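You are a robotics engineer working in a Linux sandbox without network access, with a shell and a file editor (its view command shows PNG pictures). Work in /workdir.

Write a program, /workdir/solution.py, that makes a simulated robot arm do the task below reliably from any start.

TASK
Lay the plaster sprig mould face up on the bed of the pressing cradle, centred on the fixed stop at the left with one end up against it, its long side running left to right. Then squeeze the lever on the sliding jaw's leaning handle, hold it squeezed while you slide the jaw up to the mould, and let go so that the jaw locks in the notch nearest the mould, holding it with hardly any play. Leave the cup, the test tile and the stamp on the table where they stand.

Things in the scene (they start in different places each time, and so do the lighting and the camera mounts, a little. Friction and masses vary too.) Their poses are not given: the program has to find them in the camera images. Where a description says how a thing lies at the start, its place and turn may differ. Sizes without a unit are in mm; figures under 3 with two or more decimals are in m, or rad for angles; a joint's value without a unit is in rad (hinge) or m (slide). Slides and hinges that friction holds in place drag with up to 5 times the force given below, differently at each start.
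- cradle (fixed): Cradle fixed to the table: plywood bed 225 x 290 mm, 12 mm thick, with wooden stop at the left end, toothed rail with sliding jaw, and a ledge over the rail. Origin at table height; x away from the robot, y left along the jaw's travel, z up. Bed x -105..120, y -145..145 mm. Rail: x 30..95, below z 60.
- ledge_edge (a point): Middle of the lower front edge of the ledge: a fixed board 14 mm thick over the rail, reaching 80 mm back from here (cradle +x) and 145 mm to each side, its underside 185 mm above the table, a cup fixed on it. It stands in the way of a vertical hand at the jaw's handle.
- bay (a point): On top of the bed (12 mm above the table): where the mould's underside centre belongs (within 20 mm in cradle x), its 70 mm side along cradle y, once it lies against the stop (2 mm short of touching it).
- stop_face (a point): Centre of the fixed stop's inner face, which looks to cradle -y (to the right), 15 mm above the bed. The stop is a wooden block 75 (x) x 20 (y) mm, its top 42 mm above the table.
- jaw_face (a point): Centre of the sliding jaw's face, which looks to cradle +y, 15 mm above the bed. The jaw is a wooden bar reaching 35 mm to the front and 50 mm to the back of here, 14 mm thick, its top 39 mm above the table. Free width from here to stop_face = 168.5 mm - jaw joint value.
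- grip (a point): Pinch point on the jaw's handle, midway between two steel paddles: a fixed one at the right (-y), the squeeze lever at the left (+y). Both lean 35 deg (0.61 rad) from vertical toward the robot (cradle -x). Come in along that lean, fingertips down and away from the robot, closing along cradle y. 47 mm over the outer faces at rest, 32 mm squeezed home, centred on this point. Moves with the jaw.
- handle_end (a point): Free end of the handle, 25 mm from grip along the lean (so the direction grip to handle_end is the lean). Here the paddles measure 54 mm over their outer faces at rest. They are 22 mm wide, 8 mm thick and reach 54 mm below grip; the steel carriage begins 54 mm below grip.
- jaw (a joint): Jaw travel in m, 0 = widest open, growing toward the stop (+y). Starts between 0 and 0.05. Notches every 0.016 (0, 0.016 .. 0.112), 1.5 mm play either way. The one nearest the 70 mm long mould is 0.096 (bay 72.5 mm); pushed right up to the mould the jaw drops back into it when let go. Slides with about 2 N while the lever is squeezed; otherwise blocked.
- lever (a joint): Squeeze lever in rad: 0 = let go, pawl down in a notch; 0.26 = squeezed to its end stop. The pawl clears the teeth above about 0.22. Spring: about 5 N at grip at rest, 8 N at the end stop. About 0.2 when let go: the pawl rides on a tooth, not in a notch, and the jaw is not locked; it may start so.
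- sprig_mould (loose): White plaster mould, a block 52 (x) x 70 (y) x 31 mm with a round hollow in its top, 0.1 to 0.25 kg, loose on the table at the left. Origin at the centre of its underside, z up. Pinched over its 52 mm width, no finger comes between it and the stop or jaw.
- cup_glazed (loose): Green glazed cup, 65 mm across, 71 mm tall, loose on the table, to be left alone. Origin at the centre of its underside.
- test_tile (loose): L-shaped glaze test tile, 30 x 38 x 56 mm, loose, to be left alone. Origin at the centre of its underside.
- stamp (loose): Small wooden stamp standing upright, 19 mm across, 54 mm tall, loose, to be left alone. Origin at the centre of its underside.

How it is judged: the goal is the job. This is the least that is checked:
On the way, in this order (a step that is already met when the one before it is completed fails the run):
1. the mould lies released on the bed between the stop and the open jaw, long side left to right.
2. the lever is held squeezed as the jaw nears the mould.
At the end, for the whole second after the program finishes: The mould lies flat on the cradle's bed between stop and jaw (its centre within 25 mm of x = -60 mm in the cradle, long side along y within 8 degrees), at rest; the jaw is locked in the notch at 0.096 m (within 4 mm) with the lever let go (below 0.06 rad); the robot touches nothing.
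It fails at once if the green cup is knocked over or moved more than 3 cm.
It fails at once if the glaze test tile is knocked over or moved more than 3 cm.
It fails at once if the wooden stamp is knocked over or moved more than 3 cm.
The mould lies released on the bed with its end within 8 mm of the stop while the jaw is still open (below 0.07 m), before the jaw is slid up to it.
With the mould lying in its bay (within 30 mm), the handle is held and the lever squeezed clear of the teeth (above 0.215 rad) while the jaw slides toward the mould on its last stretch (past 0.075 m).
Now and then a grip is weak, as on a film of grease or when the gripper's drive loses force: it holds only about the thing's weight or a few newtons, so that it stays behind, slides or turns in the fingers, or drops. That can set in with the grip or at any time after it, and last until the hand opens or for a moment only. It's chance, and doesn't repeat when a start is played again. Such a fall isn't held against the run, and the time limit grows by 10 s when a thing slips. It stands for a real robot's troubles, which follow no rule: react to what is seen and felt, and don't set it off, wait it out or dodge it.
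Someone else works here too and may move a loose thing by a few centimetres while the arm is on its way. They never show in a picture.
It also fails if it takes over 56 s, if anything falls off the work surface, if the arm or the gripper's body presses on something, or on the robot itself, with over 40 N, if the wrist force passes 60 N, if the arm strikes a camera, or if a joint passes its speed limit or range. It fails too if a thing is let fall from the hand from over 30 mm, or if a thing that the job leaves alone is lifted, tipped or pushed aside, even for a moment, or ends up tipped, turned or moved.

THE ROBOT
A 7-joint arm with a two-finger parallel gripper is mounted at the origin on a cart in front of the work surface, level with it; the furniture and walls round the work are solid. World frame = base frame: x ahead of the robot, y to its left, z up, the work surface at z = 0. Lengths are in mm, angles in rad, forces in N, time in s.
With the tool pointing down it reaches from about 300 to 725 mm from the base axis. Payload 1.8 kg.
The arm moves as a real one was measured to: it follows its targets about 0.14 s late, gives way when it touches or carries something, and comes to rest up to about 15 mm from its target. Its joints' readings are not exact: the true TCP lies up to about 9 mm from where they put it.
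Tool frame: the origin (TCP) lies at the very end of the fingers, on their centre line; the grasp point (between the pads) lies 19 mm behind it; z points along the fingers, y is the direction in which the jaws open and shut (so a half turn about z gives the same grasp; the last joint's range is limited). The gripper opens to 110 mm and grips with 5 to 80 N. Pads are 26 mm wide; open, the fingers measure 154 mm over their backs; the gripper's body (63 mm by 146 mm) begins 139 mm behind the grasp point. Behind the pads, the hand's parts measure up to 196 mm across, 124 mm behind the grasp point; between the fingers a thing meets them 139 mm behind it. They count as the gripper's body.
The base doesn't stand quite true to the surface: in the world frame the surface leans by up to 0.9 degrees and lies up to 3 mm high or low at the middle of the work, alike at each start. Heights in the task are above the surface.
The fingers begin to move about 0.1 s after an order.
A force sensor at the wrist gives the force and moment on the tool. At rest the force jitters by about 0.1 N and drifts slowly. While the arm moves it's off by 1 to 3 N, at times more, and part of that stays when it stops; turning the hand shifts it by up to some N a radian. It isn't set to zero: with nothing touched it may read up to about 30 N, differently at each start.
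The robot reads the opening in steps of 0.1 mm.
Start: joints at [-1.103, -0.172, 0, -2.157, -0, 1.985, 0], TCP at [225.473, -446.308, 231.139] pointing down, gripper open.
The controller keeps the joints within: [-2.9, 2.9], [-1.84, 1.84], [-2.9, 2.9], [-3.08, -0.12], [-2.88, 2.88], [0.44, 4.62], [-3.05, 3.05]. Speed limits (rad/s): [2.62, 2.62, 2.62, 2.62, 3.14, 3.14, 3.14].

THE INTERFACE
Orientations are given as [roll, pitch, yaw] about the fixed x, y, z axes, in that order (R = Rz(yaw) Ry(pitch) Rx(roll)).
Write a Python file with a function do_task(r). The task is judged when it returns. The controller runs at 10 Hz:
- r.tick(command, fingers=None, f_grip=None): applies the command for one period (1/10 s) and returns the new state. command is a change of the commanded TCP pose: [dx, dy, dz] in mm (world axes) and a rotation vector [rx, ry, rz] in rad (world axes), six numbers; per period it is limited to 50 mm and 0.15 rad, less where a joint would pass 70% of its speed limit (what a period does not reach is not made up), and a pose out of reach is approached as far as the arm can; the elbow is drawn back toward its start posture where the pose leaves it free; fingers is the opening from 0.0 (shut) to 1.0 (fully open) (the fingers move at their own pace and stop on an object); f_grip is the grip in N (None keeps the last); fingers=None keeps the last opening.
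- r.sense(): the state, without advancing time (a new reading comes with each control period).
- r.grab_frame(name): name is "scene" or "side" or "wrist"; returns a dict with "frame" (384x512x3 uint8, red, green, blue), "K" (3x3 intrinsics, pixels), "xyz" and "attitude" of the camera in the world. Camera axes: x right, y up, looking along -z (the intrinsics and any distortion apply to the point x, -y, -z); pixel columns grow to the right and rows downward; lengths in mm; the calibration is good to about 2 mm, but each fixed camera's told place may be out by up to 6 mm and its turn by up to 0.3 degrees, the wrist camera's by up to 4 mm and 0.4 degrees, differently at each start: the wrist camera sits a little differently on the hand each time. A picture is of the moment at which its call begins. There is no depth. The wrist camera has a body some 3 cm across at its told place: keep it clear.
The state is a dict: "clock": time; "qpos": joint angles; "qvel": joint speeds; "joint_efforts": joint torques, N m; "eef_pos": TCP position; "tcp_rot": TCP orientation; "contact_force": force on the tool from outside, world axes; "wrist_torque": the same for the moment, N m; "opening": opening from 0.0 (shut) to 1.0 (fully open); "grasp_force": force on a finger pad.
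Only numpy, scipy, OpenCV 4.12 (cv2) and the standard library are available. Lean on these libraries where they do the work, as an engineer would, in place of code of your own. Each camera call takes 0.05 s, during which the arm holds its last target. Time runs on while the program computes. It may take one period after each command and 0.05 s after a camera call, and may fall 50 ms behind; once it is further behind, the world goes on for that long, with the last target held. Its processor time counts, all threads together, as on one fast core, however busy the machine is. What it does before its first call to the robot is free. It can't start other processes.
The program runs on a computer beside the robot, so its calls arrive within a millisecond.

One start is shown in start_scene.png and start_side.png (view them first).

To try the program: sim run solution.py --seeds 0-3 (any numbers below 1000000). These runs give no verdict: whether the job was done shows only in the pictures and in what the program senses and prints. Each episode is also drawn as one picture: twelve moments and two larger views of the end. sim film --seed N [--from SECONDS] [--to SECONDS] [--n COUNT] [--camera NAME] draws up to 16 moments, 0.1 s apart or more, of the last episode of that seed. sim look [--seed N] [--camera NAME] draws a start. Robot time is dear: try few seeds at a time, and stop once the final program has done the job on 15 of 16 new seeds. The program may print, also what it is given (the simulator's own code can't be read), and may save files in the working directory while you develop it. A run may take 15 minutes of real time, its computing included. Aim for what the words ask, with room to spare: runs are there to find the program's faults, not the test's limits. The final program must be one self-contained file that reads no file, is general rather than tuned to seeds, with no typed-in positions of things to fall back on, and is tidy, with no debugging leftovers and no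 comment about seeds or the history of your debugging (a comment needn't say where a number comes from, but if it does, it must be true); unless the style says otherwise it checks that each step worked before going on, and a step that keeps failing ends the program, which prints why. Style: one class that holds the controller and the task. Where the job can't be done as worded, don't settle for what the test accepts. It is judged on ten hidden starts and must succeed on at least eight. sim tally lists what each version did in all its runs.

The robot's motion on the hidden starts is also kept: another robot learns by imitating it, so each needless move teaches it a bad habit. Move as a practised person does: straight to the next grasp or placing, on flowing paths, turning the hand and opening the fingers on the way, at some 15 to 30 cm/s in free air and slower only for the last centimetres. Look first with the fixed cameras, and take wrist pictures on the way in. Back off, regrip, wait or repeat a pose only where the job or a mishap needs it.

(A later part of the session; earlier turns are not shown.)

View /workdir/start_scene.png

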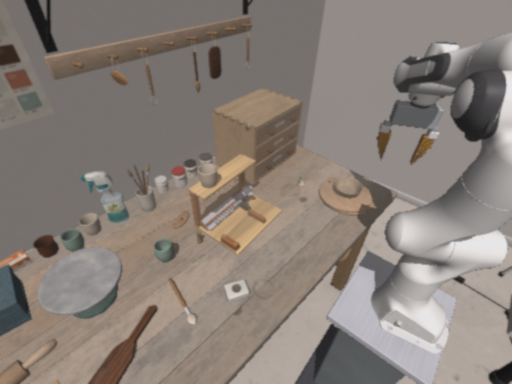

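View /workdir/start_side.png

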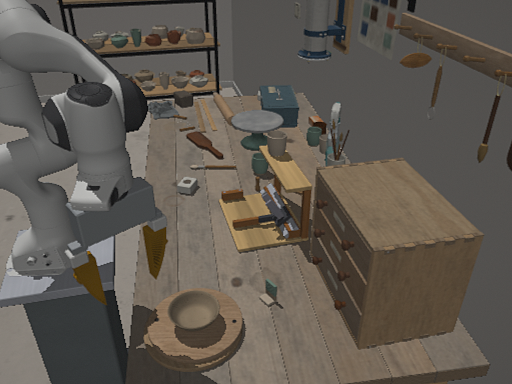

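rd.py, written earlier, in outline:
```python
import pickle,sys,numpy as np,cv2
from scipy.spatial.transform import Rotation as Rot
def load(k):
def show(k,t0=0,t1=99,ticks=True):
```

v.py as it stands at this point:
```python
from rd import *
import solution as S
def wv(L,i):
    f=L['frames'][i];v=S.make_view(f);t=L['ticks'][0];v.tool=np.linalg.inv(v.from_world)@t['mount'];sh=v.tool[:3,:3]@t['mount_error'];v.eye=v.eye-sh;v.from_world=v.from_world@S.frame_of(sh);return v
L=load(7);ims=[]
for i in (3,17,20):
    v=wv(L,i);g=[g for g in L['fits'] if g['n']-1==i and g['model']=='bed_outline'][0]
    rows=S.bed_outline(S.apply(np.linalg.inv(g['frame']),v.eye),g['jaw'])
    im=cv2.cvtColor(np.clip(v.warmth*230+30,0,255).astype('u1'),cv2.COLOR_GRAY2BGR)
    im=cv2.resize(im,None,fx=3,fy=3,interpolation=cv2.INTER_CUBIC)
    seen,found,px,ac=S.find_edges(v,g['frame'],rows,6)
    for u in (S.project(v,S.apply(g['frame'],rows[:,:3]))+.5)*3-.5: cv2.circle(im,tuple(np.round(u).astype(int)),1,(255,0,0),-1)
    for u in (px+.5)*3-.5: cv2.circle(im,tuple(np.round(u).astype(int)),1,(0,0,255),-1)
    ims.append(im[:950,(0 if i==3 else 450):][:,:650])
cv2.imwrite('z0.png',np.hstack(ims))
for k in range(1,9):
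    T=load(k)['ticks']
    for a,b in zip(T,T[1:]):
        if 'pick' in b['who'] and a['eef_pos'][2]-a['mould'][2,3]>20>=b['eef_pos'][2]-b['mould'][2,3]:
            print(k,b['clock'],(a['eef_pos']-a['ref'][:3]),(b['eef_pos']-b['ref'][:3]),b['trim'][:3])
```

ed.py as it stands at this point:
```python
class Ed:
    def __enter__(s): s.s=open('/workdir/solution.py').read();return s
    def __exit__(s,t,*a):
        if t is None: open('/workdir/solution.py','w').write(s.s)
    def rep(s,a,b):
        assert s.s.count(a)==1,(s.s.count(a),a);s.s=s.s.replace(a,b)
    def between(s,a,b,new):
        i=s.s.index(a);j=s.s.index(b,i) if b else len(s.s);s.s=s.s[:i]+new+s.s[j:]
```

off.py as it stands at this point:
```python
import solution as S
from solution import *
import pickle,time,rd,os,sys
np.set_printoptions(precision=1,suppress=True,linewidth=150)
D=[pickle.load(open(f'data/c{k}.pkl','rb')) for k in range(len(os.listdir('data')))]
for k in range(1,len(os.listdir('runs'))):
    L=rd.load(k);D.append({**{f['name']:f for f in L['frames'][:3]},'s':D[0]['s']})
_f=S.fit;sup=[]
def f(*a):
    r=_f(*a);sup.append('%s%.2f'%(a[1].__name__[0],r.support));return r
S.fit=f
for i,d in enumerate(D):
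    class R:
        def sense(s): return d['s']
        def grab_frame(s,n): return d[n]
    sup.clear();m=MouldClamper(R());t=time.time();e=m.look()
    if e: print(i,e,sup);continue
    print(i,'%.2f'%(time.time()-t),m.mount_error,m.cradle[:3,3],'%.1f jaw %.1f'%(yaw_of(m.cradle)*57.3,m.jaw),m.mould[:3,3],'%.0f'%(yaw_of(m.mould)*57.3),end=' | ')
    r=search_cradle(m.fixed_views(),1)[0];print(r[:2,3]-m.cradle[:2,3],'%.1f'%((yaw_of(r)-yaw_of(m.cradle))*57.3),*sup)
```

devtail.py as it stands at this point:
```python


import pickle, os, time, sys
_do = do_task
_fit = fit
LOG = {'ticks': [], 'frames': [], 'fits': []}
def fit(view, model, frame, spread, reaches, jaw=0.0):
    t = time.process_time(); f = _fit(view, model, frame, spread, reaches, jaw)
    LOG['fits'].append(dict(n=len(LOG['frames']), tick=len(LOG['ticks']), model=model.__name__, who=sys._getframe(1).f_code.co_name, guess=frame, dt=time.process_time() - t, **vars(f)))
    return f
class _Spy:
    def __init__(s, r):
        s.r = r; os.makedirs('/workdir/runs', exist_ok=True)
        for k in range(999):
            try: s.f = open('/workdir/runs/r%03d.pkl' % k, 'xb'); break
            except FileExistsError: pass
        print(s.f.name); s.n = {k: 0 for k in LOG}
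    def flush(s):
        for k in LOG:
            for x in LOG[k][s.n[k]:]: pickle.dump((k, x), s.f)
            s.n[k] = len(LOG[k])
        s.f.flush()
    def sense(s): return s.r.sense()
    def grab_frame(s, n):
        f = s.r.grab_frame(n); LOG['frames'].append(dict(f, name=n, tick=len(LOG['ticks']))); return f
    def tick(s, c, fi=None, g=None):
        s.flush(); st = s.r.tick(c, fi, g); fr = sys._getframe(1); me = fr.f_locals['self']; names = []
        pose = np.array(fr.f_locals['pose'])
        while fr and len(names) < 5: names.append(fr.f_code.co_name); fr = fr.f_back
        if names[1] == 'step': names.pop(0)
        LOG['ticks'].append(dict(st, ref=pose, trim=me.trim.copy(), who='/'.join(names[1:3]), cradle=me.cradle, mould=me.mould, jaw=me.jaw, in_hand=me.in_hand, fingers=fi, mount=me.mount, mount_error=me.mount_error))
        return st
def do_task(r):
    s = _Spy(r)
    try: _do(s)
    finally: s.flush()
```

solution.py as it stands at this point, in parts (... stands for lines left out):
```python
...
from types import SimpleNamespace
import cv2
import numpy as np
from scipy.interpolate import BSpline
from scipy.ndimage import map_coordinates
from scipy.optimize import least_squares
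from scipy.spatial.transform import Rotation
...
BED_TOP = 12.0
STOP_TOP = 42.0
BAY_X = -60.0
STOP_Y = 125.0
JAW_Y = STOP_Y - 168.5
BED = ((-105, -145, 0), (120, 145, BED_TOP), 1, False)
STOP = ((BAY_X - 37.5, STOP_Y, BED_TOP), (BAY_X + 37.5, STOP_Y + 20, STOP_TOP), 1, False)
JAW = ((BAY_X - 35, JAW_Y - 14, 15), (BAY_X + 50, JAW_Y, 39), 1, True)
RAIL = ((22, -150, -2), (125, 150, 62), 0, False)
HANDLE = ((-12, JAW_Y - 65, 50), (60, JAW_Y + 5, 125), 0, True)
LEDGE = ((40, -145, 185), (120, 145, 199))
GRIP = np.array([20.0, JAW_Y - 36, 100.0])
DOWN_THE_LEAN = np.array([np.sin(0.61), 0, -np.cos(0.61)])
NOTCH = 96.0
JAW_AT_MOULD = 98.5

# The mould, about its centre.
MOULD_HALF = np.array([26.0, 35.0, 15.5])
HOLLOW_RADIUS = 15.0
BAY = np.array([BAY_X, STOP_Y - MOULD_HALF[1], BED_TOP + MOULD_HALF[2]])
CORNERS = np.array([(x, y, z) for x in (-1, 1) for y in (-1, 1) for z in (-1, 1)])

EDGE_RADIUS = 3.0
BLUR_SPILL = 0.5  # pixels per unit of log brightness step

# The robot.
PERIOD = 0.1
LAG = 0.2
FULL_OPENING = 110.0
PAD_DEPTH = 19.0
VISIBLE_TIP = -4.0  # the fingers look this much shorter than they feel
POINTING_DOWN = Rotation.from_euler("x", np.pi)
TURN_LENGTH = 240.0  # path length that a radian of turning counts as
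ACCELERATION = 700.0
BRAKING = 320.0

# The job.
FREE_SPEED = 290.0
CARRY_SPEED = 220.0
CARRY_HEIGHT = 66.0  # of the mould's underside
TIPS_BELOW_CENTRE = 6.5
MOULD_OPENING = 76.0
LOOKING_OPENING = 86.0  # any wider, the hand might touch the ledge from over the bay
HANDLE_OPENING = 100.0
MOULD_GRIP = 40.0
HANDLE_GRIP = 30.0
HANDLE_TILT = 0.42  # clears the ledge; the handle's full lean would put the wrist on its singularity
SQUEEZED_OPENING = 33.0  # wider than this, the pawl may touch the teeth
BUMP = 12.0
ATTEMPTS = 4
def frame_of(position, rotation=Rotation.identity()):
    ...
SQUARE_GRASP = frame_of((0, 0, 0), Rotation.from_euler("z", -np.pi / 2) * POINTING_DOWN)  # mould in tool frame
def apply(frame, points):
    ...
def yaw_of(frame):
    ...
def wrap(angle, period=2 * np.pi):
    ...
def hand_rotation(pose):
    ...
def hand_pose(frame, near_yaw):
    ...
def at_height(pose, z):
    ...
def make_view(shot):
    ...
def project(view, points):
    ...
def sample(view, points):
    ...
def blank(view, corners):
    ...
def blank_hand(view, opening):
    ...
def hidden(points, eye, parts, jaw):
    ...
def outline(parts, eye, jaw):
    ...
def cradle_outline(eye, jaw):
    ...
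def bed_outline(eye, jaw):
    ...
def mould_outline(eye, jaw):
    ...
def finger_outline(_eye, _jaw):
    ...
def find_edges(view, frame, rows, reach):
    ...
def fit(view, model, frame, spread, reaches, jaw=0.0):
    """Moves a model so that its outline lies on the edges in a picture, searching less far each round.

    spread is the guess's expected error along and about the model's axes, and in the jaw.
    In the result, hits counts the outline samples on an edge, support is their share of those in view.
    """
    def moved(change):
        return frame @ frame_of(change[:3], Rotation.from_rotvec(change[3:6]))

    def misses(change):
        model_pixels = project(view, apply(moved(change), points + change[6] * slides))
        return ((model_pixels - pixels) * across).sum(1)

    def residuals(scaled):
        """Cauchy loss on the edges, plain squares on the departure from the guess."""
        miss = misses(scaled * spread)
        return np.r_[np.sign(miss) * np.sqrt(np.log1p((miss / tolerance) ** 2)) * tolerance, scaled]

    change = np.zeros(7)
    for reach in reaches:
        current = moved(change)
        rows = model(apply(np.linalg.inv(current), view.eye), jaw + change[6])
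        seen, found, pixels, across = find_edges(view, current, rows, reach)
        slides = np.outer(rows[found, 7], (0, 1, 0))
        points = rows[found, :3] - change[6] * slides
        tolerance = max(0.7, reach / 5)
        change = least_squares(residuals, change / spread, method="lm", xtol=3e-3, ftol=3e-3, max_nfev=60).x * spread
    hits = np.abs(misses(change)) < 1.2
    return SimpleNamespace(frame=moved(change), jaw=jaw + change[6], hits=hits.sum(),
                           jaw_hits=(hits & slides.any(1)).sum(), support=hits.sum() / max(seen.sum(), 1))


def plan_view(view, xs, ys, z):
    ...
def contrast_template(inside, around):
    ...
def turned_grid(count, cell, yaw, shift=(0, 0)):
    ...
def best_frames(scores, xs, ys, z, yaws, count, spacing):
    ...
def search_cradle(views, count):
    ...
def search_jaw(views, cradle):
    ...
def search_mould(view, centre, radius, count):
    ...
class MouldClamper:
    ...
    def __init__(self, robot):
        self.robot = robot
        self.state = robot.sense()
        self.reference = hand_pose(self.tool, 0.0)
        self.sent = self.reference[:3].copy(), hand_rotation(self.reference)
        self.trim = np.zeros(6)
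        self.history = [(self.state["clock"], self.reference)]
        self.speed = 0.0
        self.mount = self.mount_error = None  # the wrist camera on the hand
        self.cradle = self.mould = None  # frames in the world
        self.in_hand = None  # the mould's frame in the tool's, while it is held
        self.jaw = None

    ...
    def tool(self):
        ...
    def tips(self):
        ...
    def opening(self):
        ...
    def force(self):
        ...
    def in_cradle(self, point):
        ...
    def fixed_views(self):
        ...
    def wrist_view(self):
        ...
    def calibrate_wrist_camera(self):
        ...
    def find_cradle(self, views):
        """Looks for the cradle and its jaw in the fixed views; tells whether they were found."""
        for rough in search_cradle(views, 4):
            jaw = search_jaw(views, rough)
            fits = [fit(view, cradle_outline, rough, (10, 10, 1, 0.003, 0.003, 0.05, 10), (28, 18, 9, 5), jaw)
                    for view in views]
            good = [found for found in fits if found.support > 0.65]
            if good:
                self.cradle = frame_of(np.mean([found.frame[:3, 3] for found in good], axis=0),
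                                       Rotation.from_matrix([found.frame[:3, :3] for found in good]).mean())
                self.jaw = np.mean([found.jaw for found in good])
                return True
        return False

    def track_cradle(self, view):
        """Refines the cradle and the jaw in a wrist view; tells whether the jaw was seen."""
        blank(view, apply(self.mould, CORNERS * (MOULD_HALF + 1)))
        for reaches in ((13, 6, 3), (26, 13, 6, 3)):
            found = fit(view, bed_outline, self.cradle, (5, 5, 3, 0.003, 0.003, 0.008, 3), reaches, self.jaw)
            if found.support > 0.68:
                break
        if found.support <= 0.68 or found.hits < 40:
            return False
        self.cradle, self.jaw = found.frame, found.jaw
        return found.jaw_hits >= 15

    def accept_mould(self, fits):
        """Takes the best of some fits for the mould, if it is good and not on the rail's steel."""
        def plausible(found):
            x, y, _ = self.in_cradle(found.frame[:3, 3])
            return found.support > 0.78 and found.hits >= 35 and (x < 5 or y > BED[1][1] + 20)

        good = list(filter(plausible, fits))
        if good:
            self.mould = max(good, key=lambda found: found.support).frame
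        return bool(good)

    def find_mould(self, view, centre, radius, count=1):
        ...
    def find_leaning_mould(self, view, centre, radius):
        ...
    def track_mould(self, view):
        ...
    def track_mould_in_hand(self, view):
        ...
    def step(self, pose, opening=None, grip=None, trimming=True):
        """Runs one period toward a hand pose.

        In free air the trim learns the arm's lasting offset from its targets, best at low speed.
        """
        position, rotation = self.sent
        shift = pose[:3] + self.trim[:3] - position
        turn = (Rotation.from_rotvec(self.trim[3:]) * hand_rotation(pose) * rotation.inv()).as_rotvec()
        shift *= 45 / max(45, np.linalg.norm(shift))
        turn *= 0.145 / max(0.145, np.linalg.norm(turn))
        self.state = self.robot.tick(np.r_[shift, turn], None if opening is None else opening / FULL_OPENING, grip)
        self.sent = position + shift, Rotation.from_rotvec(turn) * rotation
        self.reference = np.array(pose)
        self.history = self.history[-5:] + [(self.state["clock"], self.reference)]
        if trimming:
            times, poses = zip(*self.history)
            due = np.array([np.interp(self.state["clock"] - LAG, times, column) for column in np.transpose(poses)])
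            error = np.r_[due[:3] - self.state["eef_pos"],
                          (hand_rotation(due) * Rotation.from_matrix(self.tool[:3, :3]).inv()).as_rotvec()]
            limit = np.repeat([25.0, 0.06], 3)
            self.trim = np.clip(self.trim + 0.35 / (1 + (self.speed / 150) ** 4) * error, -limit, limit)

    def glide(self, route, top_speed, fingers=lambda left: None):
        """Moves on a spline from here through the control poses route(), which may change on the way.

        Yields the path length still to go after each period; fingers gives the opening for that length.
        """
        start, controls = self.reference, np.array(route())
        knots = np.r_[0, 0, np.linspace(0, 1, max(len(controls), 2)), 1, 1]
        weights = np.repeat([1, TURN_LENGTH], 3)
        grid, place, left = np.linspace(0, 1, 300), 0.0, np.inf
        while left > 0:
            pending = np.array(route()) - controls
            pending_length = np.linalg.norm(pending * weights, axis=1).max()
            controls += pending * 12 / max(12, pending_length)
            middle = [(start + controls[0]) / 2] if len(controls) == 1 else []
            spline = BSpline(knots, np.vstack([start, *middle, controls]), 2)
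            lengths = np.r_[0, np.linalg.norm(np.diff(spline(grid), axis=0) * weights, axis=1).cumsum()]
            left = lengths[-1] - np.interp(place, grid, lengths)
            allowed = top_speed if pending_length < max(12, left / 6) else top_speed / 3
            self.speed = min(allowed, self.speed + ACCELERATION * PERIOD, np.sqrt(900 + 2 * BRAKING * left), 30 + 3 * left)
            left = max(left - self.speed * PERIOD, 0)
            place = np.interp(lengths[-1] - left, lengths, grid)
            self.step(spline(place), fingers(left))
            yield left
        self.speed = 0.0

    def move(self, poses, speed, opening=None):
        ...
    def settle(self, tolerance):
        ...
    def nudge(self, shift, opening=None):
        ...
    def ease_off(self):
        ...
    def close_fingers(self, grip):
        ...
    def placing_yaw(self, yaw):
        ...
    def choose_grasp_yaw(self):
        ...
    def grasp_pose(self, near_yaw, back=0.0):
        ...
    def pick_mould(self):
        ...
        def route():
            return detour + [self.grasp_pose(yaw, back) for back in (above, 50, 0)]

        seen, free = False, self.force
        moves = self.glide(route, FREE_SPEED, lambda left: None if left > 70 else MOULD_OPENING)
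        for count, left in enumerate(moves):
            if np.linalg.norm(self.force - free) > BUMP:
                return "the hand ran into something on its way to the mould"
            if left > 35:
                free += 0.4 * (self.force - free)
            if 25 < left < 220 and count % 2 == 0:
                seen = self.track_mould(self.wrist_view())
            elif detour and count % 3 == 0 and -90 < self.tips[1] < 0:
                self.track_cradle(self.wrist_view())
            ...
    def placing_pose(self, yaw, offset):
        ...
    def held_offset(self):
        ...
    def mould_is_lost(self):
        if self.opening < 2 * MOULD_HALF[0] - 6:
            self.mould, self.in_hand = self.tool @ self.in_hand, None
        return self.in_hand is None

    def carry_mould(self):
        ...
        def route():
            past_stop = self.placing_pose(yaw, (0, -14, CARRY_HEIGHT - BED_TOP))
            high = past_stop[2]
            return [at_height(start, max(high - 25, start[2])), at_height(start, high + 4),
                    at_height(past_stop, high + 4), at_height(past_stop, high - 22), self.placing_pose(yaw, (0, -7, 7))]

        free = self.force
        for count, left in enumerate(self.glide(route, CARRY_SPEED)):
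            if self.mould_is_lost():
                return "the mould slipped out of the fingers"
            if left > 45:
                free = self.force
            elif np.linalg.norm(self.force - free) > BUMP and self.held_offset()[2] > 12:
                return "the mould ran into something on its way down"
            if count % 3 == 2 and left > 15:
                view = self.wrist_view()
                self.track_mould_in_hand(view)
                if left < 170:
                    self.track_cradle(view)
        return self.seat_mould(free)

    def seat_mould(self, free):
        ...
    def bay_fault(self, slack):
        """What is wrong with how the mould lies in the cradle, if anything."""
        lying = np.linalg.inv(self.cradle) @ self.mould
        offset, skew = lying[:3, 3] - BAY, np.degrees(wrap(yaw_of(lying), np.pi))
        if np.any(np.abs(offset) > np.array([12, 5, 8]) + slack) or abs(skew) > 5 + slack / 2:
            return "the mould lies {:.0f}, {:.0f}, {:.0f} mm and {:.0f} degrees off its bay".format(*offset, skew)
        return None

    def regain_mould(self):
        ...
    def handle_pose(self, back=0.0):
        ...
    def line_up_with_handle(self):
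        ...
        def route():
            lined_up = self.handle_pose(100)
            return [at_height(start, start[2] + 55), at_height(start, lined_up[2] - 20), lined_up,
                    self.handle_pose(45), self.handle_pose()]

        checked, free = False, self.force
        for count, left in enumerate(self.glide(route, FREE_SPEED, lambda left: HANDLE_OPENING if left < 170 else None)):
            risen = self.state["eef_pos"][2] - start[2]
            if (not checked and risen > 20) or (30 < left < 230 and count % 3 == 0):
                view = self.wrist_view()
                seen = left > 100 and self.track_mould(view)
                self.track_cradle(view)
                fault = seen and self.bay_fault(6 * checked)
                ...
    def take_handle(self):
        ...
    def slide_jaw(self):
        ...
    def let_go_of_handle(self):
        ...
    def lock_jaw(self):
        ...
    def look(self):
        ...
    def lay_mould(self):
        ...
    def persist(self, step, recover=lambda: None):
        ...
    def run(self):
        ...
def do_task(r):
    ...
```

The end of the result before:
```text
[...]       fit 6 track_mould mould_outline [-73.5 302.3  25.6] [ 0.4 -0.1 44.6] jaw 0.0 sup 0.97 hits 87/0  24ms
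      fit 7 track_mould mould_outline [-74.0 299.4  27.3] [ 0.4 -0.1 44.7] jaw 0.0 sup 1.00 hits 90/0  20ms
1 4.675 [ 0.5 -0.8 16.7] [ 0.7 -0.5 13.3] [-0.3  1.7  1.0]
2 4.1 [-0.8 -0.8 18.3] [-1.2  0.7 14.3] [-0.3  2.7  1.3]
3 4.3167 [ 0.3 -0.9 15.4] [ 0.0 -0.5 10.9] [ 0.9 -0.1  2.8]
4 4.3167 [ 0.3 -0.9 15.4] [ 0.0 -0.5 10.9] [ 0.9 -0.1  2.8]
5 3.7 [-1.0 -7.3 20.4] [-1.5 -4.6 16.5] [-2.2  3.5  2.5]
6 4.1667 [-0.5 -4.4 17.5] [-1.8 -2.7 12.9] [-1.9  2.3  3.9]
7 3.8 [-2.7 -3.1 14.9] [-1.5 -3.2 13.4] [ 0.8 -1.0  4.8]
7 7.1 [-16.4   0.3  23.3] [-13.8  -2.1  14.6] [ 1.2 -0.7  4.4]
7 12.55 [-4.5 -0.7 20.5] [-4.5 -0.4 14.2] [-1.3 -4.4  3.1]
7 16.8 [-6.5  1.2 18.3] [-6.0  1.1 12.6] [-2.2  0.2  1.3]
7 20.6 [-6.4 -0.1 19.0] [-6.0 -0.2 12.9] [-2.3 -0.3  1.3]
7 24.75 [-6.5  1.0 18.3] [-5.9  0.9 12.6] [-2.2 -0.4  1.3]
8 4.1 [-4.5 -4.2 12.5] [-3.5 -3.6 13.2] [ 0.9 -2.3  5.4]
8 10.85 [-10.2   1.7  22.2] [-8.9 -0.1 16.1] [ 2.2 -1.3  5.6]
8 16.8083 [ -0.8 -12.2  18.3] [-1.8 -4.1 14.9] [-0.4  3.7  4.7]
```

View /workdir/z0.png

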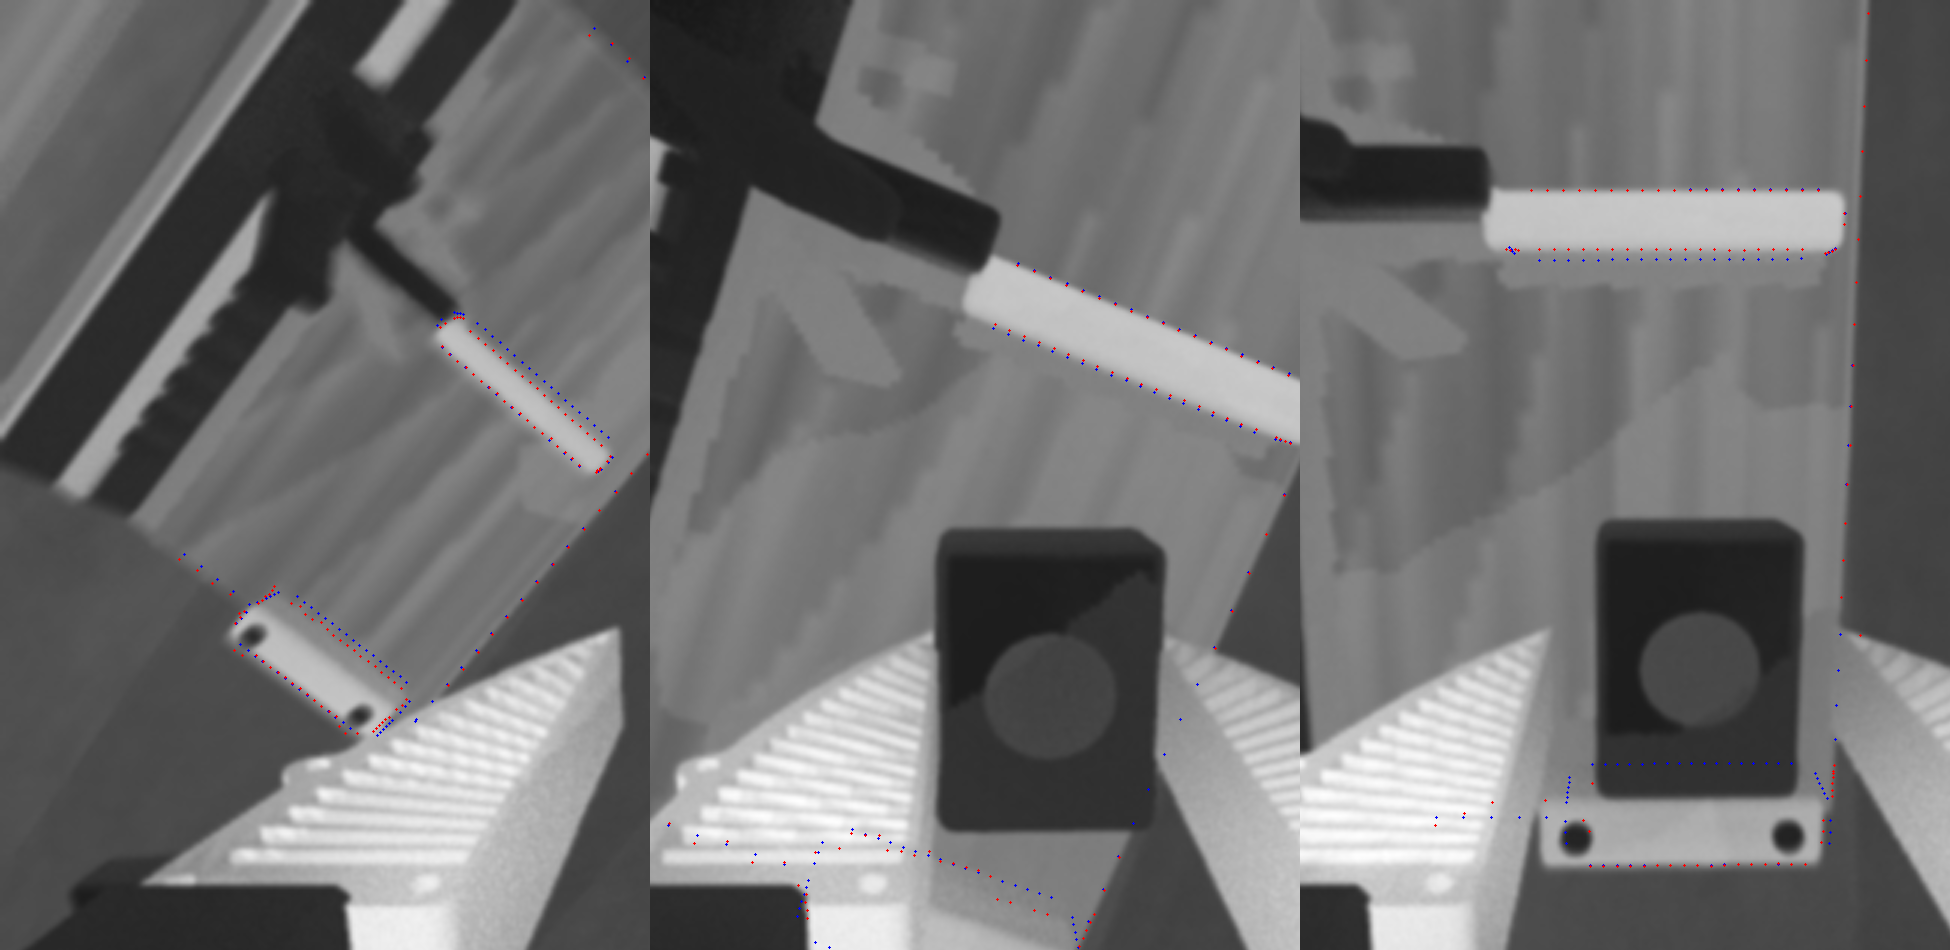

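```bash
cd /workdir; cat > wv.py <<'E'
from rd import *
import solution as S
def wv(L,i,hand=True):
    f=L['frames'][i];v=S.make_view(f);t=L['ticks'][0];v.tool=np.linalg.inv(v.from_world)@t['mount'];sh=v.tool[:3,:3]@t['mount_error'];v.eye=v.eye-sh;v.from_world=v.from_world@S.frame_of(sh)
    S.blank_hand(v,L['ticks'][f['tick']-1]['opening']*110);return v
E
cat > v.py <<'E'
from wv import *
import os
np.set_printoptions(precision=2)
data=[]
for k in (1,2,3,5,6,7,8):
    L=load(k);T=L['ticks']
    g=[t['grasp_force'] for t in T if 'carry' in t['who'] and 45<t['opening']*110<53];print(k,'min g',min(g))
    for g in L['fits']:
        if g['model']=='bed_outline' and (k!=7 or g['n']<5):
            v=wv(L,g['n']-1);t=T[g['tick']-1]
            m=[h for h in L['fits'] if h['n']==g['n'] and h['model']=='mould_outline' and h['support']>.78]
            S.blank(v,S.apply(m[-1]['frame'] if m else t['mould'],S.CORNERS*(S.MOULD_HALF+1)));data.append((v,g))
print(len(data))
JY=S.JAW_Y
def ev(r,jb=15,sb=12,jt=14,st=20,spill=.5):
    S.EDGE_RADIUS=r;S.BLUR_SPILL=spill;out=[];mj=[];ms=[]
    parts=[S.BED,((-97.5,125+10-st/2,sb),(-22.5,135+st/2,42),1,False),((-95,JY-7-jt/2,jb),(-10,JY-7+jt/2,39),1,True),S.RAIL,((-6,JY-55,95),(45,JY+5,128),0,True),(*S.LEDGE,0,False)]
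    M=lambda e,j:S.outline(parts,e,j)
    for v,g in data:
        f=S.fit(v,M,g['frame'],(5,5,1,.003,.003,.008,3),(6,4),g['jaw']);out.append(f.support)
        rows=M(S.apply(np.linalg.inv(f.frame),v.eye),f.jaw);seen,fo,px,ac=S.find_edges(v,f.frame,rows,5)
        m=((S.project(v,S.apply(f.frame,rows[fo,:3]))-px)*ac).sum(1);R=rows[fo]
        j=(R[:,7]>0)&(abs(R[:,4])>.3);s=(R[:,1]>120)&(R[:,0]<-20)&(R[:,2]>12)&(abs(R[:,4])>.3)
        if j.sum()>30: mj.append(m[j].mean())
        if s.sum()>30: ms.append(m[s].mean())
    print(r,jb,sb,jt,st,spill,'sup %.3f min %.2f'%(np.mean(out),np.min(out)),'jaw fat',np.percentile(mj,[10,50,90]),'stop fat',np.percentile(ms,[10,50,90]))
for a in ((3,),(4,),(5,),(3,19,15),(4,18,14),(4,20,16),(3,22,18),(3,15,12,13,19),(4,15,12,13,19),(4,15,12,14,20,0),(4,15,12,14,20,1)): ev(*a)
E
OMP_NUM_THREADS=1 python3 v.py
```

```text
1 min g 39.961133524775505
2 min g 39.973248418059484
3 min g 39.99206702391348
5 min g 39.95572457679373
6 min g 39.962098186224466
7 min g 39.91864423990421
8 min g 39.98533050557256
54
3 15 12 14 20 0.5 sup 0.892 min 0.40 jaw fat [0.13 0.38 1.22] stop fat [-0.10  0.32  0.96]
4 15 12 14 20 0.5 sup 0.900 min 0.38 jaw fat [-0.07  0.31  1.09] stop fat [0.02 0.25 1.01]
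5 15 12 14 20 0.5 sup 0.905 min 0.44 jaw fat [-0.30  0.27  1.04] stop fat [-0.14  0.07  0.85]
3 19 15 14 20 0.5 sup 0.896 min 0.40 jaw fat [-0.17  0.34  1.09] stop fat [-0.14  0.32  0.86]
4 18 14 14 20 0.5 sup 0.906 min 0.42 jaw fat [-0.34  0.28  0.99] stop fat [-0.26  0.22  0.82]
4 20 16 14 20 0.5 sup 0.890 min 0.46 jaw fat [-0.59  0.24  1.24] stop fat [-0.58  0.08  0.74]
3 22 18 14 20 0.5 sup 0.884 min 0.55 jaw fat [-0.54  0.29  1.27] stop fat [-0.59  0.08  0.72]
3 15 12 13 19 0.5 sup 0.902 min 0.40 jaw fat [-0.41  0.00  1.16] stop fat [-0.30  0.02  0.67]
4 15 12 13 19 0.5 sup 0.907 min 0.38 jaw fat [-0.67 -0.09  0.94] stop fat [-0.33 -0.02  0.58]
4 15 12 14 20 0 sup 0.889 min 0.42 jaw fat [0.24 0.45 1.12] stop fat [0.31 0.67 1.18]
4 15 12 14 20 1 sup 0.908 min 0.42 jaw fat [-0.39  0.13  1.06] stop fat [-0.34  0.14  0.84]
```

```bash
cd /workdir; python3 - <<'E'
from ed import Ed
with Ed() as e:
    e.rep("LAG = 0.2","LAG = 0.175")
    e.rep("EDGE_RADIUS = 3.0","EDGE_RADIUS = 3.5");e.rep("BLUR_SPILL = 0.5","BLUR_SPILL = 0.7")
    e.rep("((-12, JAW_Y - 65, 50), (60, JAW_Y + 5, 125), 0, True)","((-6, JAW_Y - 55, 95), (45, JAW_Y + 5, 128), 0, True)")
    e.rep("reaches, jaw=0.0):","reaches, jaw=0.0, near=1.2):")
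    e.rep("hits = np.abs(misses(change)) < 1.2","hits = np.abs(misses(change)) < near")
    e.rep("hits counts the outline samples on an edge, support is their share of those in view.","hits counts the outline samples within near pixels of an edge,\n    and support is their share of those in view.")
    e.rep('''        self.in_hand = None  #''','''        self.survey = None  # the cradle's frame from the best view of the whole of it
        self.in_hand = None  #''')
    e.rep("                self.jaw = np.mean([found.jaw for found in good])\n","                self.survey, self.jaw = self.cradle, np.mean([found.jaw for found in good])\n")
    e.between("    def track_cradle","    def accept_mould",'''    def track_cradle(self, view, whole=False):
        """Refines the cradle and the jaw in a wrist view; tells whether that worked.

        Each fit starts from the survey, so that views of a small part can't lead it astray by degrees.
        """
        blank(view, apply(self.mould, CORNERS * (MOULD_HALF + 1)))
        spread = (5, 5, 4 if whole else 1.5, 0.002, 0.002, 0.006, 1.5)
        for reaches in ((13, 6, 4), (26, 13, 6, 4)):
            found = fit(view, bed_outline, self.survey, spread, reaches, self.jaw, near=1.8)
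            if found.support > 0.72 and found.hits >= (70 if whole else 40):
                self.cradle, self.jaw = found.frame, found.jaw
                if whole:
                    self.survey = found.frame
                return True
            if found.support > 0.72:
                break
        return False

''')
    e.rep('''    on_jaw''' if 0 else '''hits=hits.sum(),
                           jaw_hits=(hits & slides.any(1)).sum(), support''','''hits=hits.sum(),
                           support''')
    e.rep('''-90 < self.tips[1] < 0:
                self.track_cradle(self.wrist_view())''','''-110 < self.tips[1] < 30:
                self.track_cradle(self.wrist_view(), whole=True)''')
    # controller
    e.rep("        self.speed = 0.0\n        self.mount","        self.speed = 0.0\n        self.miss = np.zeros(3)  # where the hand should be by now, less where it is\n        self.mount")
    e.rep('''            limit = np.repeat([25.0, 0.06], 3)
            self.trim = np.clip(self.trim + 0.35 / (1 + (self.speed / 150) ** 4) * error, -limit, limit)
''','''            slowness = 1 / (1 + (self.speed / 150) ** 4)
            self.trim[:2] *= 0.8 + 0.2 * slowness  # friction's share is stale after a fast stretch
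            self.trim = np.clip(self.trim + 0.35 * slowness * error, -TRIM_LIMIT, TRIM_LIMIT)
            self.miss = error[:3]
''')
    e.rep("BRAKING = 320.0\n","BRAKING = 320.0\nTRIM_LIMIT = np.repeat([25.0, 0.06], 3)\n")
    e.rep('''            allowed = top_speed if pending_length < max(12, left / 6) else top_speed / 3
            self.speed = min(allowed, self.speed + ACCELERATION * PERIOD, np.sqrt(900 + 2 * BRAKING * left), 30 + 3 * left)
''','''            heading = spline(place, 1)[:3]
            off_line = np.linalg.norm(np.cross(self.miss, heading)) / max(np.linalg.norm(heading), 1e-6)
            self.speed = min(top_speed if pending_length < max(12, left / 6) else top_speed / 3,
                             self.speed + ACCELERATION * PERIOD,
                             np.sqrt(900 + 2 * BRAKING * left),
                             30 + 3 * left * (0.4 if left < 65 and off_line > 8 else 1))
''')
    e.rep('''        if self.opening < 2 * MOULD_HALF[0] - 6:
''','''        if self.opening < 2 * MOULD_HALF[0] - 6 or self.in_hand[2, 3] > MOULD_HALF[2]:
''')
    e.rep('''        if np.any(np.abs(offset) > np.array([12, 5, 8]) + slack) or''','''        if np.any(np.abs(offset - (0, 1.5, 0)) > np.array([12, 6.5, 10]) + slack) or''')
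    e.rep('''                self.track_cradle(view)
                fault = seen and self.bay_fault(6 * checked)
''','''                sharp = self.track_cradle(view) and not checked
                fault = seen and self.bay_fault(0 if sharp else 6)
''')
s=open('devtail.py').read().replace("reaches, jaw=0.0):","reaches, jaw=0.0, near=1.2):").replace("reaches, jaw)\n","reaches, jaw, near)\n").replace("dt=time","jaw_hits=0, dt=time");open('devtail.py','w').write(s)
E
cat > v.py <<'E'
from wv import *
for k in (1,2,3,5,6,7,8):
    L=load(k);T=L['ticks'];m=S.MouldClamper.__new__(S.MouldClamper);m.cradle=m.survey=T[0]['cradle'];m.jaw=T[0]['jaw'];done=set();print('run',k);C0=None
    for g in L['fits']:
        if g['model']=='bed_outline' and g['n'] not in done:
            done.add(g['n']);v=wv(L,g['n']-1);t=T[g['tick']-1]
            h=[h for h in L['fits'] if h['n']==g['n'] and h['model']=='mould_outline' and h['support']>.78];m.mould=h[-1]['frame'] if h else t['mould']
            if t['jaw']==96: m.jaw=96
            ok=m.track_cradle(v,'pick' in t['who']);G=np.linalg.inv(m.survey)@m.cradle
            print('  ',g['n']-1,t['who'][6:16],ok,G[:3,3],'jaw %.1f'%m.jaw,(m.in_cradle(m.mould[:3,3])-S.BAY) if h and 'line' in t['who'] else '')
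E
OMP_NUM_THREADS=1 python3 v.py;OMP_NUM_THREADS=1 python3 off.py | cut -d'|' -f2
```

```text
run 1
   3 pick_mould True [0.0 0.0 0.0] jaw -1.5 
   11 carry_moul False [0.0 0.0 0.0] jaw -1.5 
   12 carry_moul False [0.0 0.0 0.0] jaw -1.5 
   13 carry_moul True [0.6 1.2 0.2] jaw -0.7 
   14 line_up_wi True [ 0.8  0.9 -1.8] jaw 2.7 [-5.3 -1.5  0.2]
   15 line_up_wi True [-0.4 -0.0  0.7] jaw -0.5 [-4.9  0.1 -1.6]
   16 line_up_wi True [-0.7  0.1  0.4] jaw -1.2 [-5.0 -0.5 -0.3]
   17 line_up_wi True [-1.1  0.0  0.9] jaw -1.2 
   18 move True [-2.0  1.0 -1.0] jaw 95.3 
run 2
   3 pick_mould True [ 0.0 -0.0  0.0] jaw 31.4 
   11 carry_moul True [-1.2  1.6  1.4] jaw 31.4 
   12 carry_moul True [-1.2  0.0 -1.7] jaw 31.1 
   13 line_up_wi True [-1.0  2.2 -0.4] jaw 29.5 [-5.4 -0.5 -0.5]
   14 line_up_wi True [-1.4 -1.0  0.0] jaw 31.1 [-6.0  1.5 -3.2]
   15 line_up_wi True [-1.3 -1.8  0.2] jaw 31.3 
   16 line_up_wi True [-0.9 -1.4  0.3] jaw 30.8 
   17 move True [-2.8  1.7 -1.3] jaw 96.1 
run 3
   3 pick_mould True [0.0 0.0 0.0] jaw 14.5 
   10 carry_moul False [0.0 0.0 0.0] jaw 14.5 
   11 carry_moul False [0.0 0.0 0.0] jaw 14.5 
   12 carry_moul True [0.8 1.0 0.4] jaw 14.4 
   13 line_up_wi True [0.9 0.8 0.1] jaw 14.6 [-4.2 -1.5 -4.1]
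   14 line_up_wi True [-0.5 -0.5  0.3] jaw 14.6 [-4.3  0.4 -3.1]
   15 line_up_wi True [-1.0 -0.6 -0.4] jaw 14.1 
   16 line_up_wi True [-1.6 -0.5 -0.1] jaw 14.4 
   17 move True [-2.0  2.7 -1.2] jaw 95.9 
run 5
   3 pick_mould True [ 0.0 -0.0  0.0] jaw 15.7 
   9 carry_moul True [-1.9  1.7 -0.3] jaw 15.7 
   10 carry_moul True [-1.4  1.5  0.1] jaw 16.8 
   11 carry_moul True [-1.1  1.1 -1.7] jaw 16.5 
   12 line_up_wi True [-0.3  1.2 -0.8] jaw 16.6 [ 0.7  1.1 -3.8]
   13 line_up_wi True [-1.6  2.0 -0.9] jaw 15.0 [ 1.7  0.8 -4.8]
   14 line_up_wi True [-1.9  1.4 -0.4] jaw 15.0 
   15 line_up_wi True [-1.8  0.5 -0.7] jaw 15.1 
   16 move True [-2.8  2.1 -1.3] jaw 96.1 
run 6
   3 pick_mould True [0.0 0.0 0.0] jaw 7.3 
   12 carry_moul False [0.0 0.0 0.0] jaw 7.3 
   13 carry_moul False [0.0 0.0 0.0] jaw 7.3 
   14 carry_moul True [-0.1 -0.7 -3.4] jaw 6.9 
   15 line_up_wi True [ 0.2  1.8 -1.3] jaw 5.6 [ 2.8 -1.9  0.3]
   16 line_up_wi True [-0.7 -2.6 -0.7] jaw 6.6 [ 2.0  0.3 -3.4]
   17 line_up_wi True [-0.1 -3.6 -0.1] jaw 6.7 [ 1.8 -0.5 -1.2]
   18 line_up_wi True [ 0.4 -3.7 -1.8] jaw 6.9 
   19 move True [-2.2  0.0 -1.4] jaw 96.7 
run 7
   3 pick_mould False [ 0.0  0.0 -0.0] jaw 32.1 
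   17 carry_moul True [9.2 8.0 2.1] jaw 29.1 
   18 carry_moul True [8.2 8.3 0.9] jaw 29.0 
   19 carry_moul True [ 9.1  8.3 -0.0] jaw 29.5 
   20 line_up_wi False [ 9.1  8.3 -0.0] jaw 29.5 [-1.2 -2.5  5.9]
   24 carry_moul True [9.2 8.6 1.0] jaw 28.4 
   25 carry_moul True [8.8 8.2 0.0] jaw 29.2 
   26 line_up_wi True [9.1 8.9 1.1] jaw 28.2 [-4.3 -3.2  4.4]
   30 carry_moul True [9.2 8.9 0.4] jaw 27.9 
   31 line_up_wi False [9.2 8.9 0.4] jaw 27.9 [-4.4 -3.1  5.0]
   35 carry_moul True [9.2 9.0 0.1] jaw 27.7 
   36 line_up_wi False [9.2 9.0 0.1] jaw 27.7 [-5.2 -3.3  5.2]
run 8
   3 pick_mould True [ 0.0 -0.0  0.0] jaw 30.6 
   20 carry_moul True [-0.9  0.3 -1.8] jaw 29.7 
   21 carry_moul True [-0.9  1.6 -2.2] jaw 29.5 
   22 carry_moul True [-0.7  2.2 -1.7] jaw 29.6 
   23 line_up_wi True [-0.3  2.6 -0.9] jaw 30.5 [ 3.5  0.2 -1.8]
   24 line_up_wi True [-2.0  1.3 -0.9] jaw 30.5 [ 4.4  1.1 -3.0]
   25 line_up_wi True [-1.8  0.6 -0.2] jaw 30.5 
   26 move True [-2.6  1.5 -1.0] jaw 96.9 
 [-1.4  2.8] -0.1 f1.00 c0.84 c0.84 m1.00 m0.36 m0.69
 [-5.9 10.8] -1.3 f0.98 c0.85 c0.87 m1.00 m0.59 m0.43
 [-2.6 -0.3] -0.8 f0.86 c0.86 c0.84 m1.00 m0.33 m0.57
 [-8.5 -1.0] 4.6 f0.86 c0.87 c0.89 m1.00 m0.60 m0.31
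 [-7.4  7.9] 0.2 f0.89 c0.69 c0.80 m1.00 m0.32 m0.58
 [-4.4 13.1] 2.5 f0.91 c0.88 c0.85 m1.00 m0.55 m0.36
 [-3.8  2.8] -0.5 f1.00 c0.83 c0.83 m1.00 m0.41 m0.61
 [-8.2 14.3] 3.2 f0.86 c0.81 c0.85 m1.00 m0.41 m0.61
 [-3.8  0.5] 1.3 f0.88 c0.73 c0.88 m0.99 m0.39 m0.60
 [-2.6  2.5] -1.3 f0.86 c0.86 c0.88 m1.00 m0.35 m0.66
 [ -6.3 -10.9] 1.7 f1.00 c0.72 c0.81 m1.00 m0.42 m0.58
 [-2.6  0.4] 0.1 f0.96 c0.81 c0.89 m1.00 m0.42 m0.52
 [-5.8  4.3] -2.0 f1.00 c0.67 c0.87 m0.86 m0.41 m0.64
 [-3.7  6.6] 0.9 f0.86 c0.84 c0.90 m1.00 m0.31 m0.49
 [-6.9 10.1] -0.8 f1.00 c0.82 c0.86 m1.00 m0.34 m0.69
 [-4.8  7.2] -1.8 f0.89 c0.82 c0.84 m1.00 m0.35 m0.65
 [-5.9 10.6] -1.3 f0.98 c0.85 c0.87 m1.00 m0.59 m0.41
 [-5.9 10.6] -1.3 f0.98 c0.85 c0.87 m1.00 m0.59 m0.41
 [-3.6  2.2] -0.1 f1.00 c0.87 c0.86 m1.00 m0.38 m0.61
 [-2.6 -0.3] -0.8 f0.86 c0.85 c0.84 m1.00 m0.35 m0.57
 [-3.7  2.7] -0.6 f0.98 c0.83 c0.83 m1.00 m0.40 m0.61
 [-3.2 14.4] 3.2 f0.86 c0.81 c0.86 m1.00 m0.40 m0.61
```

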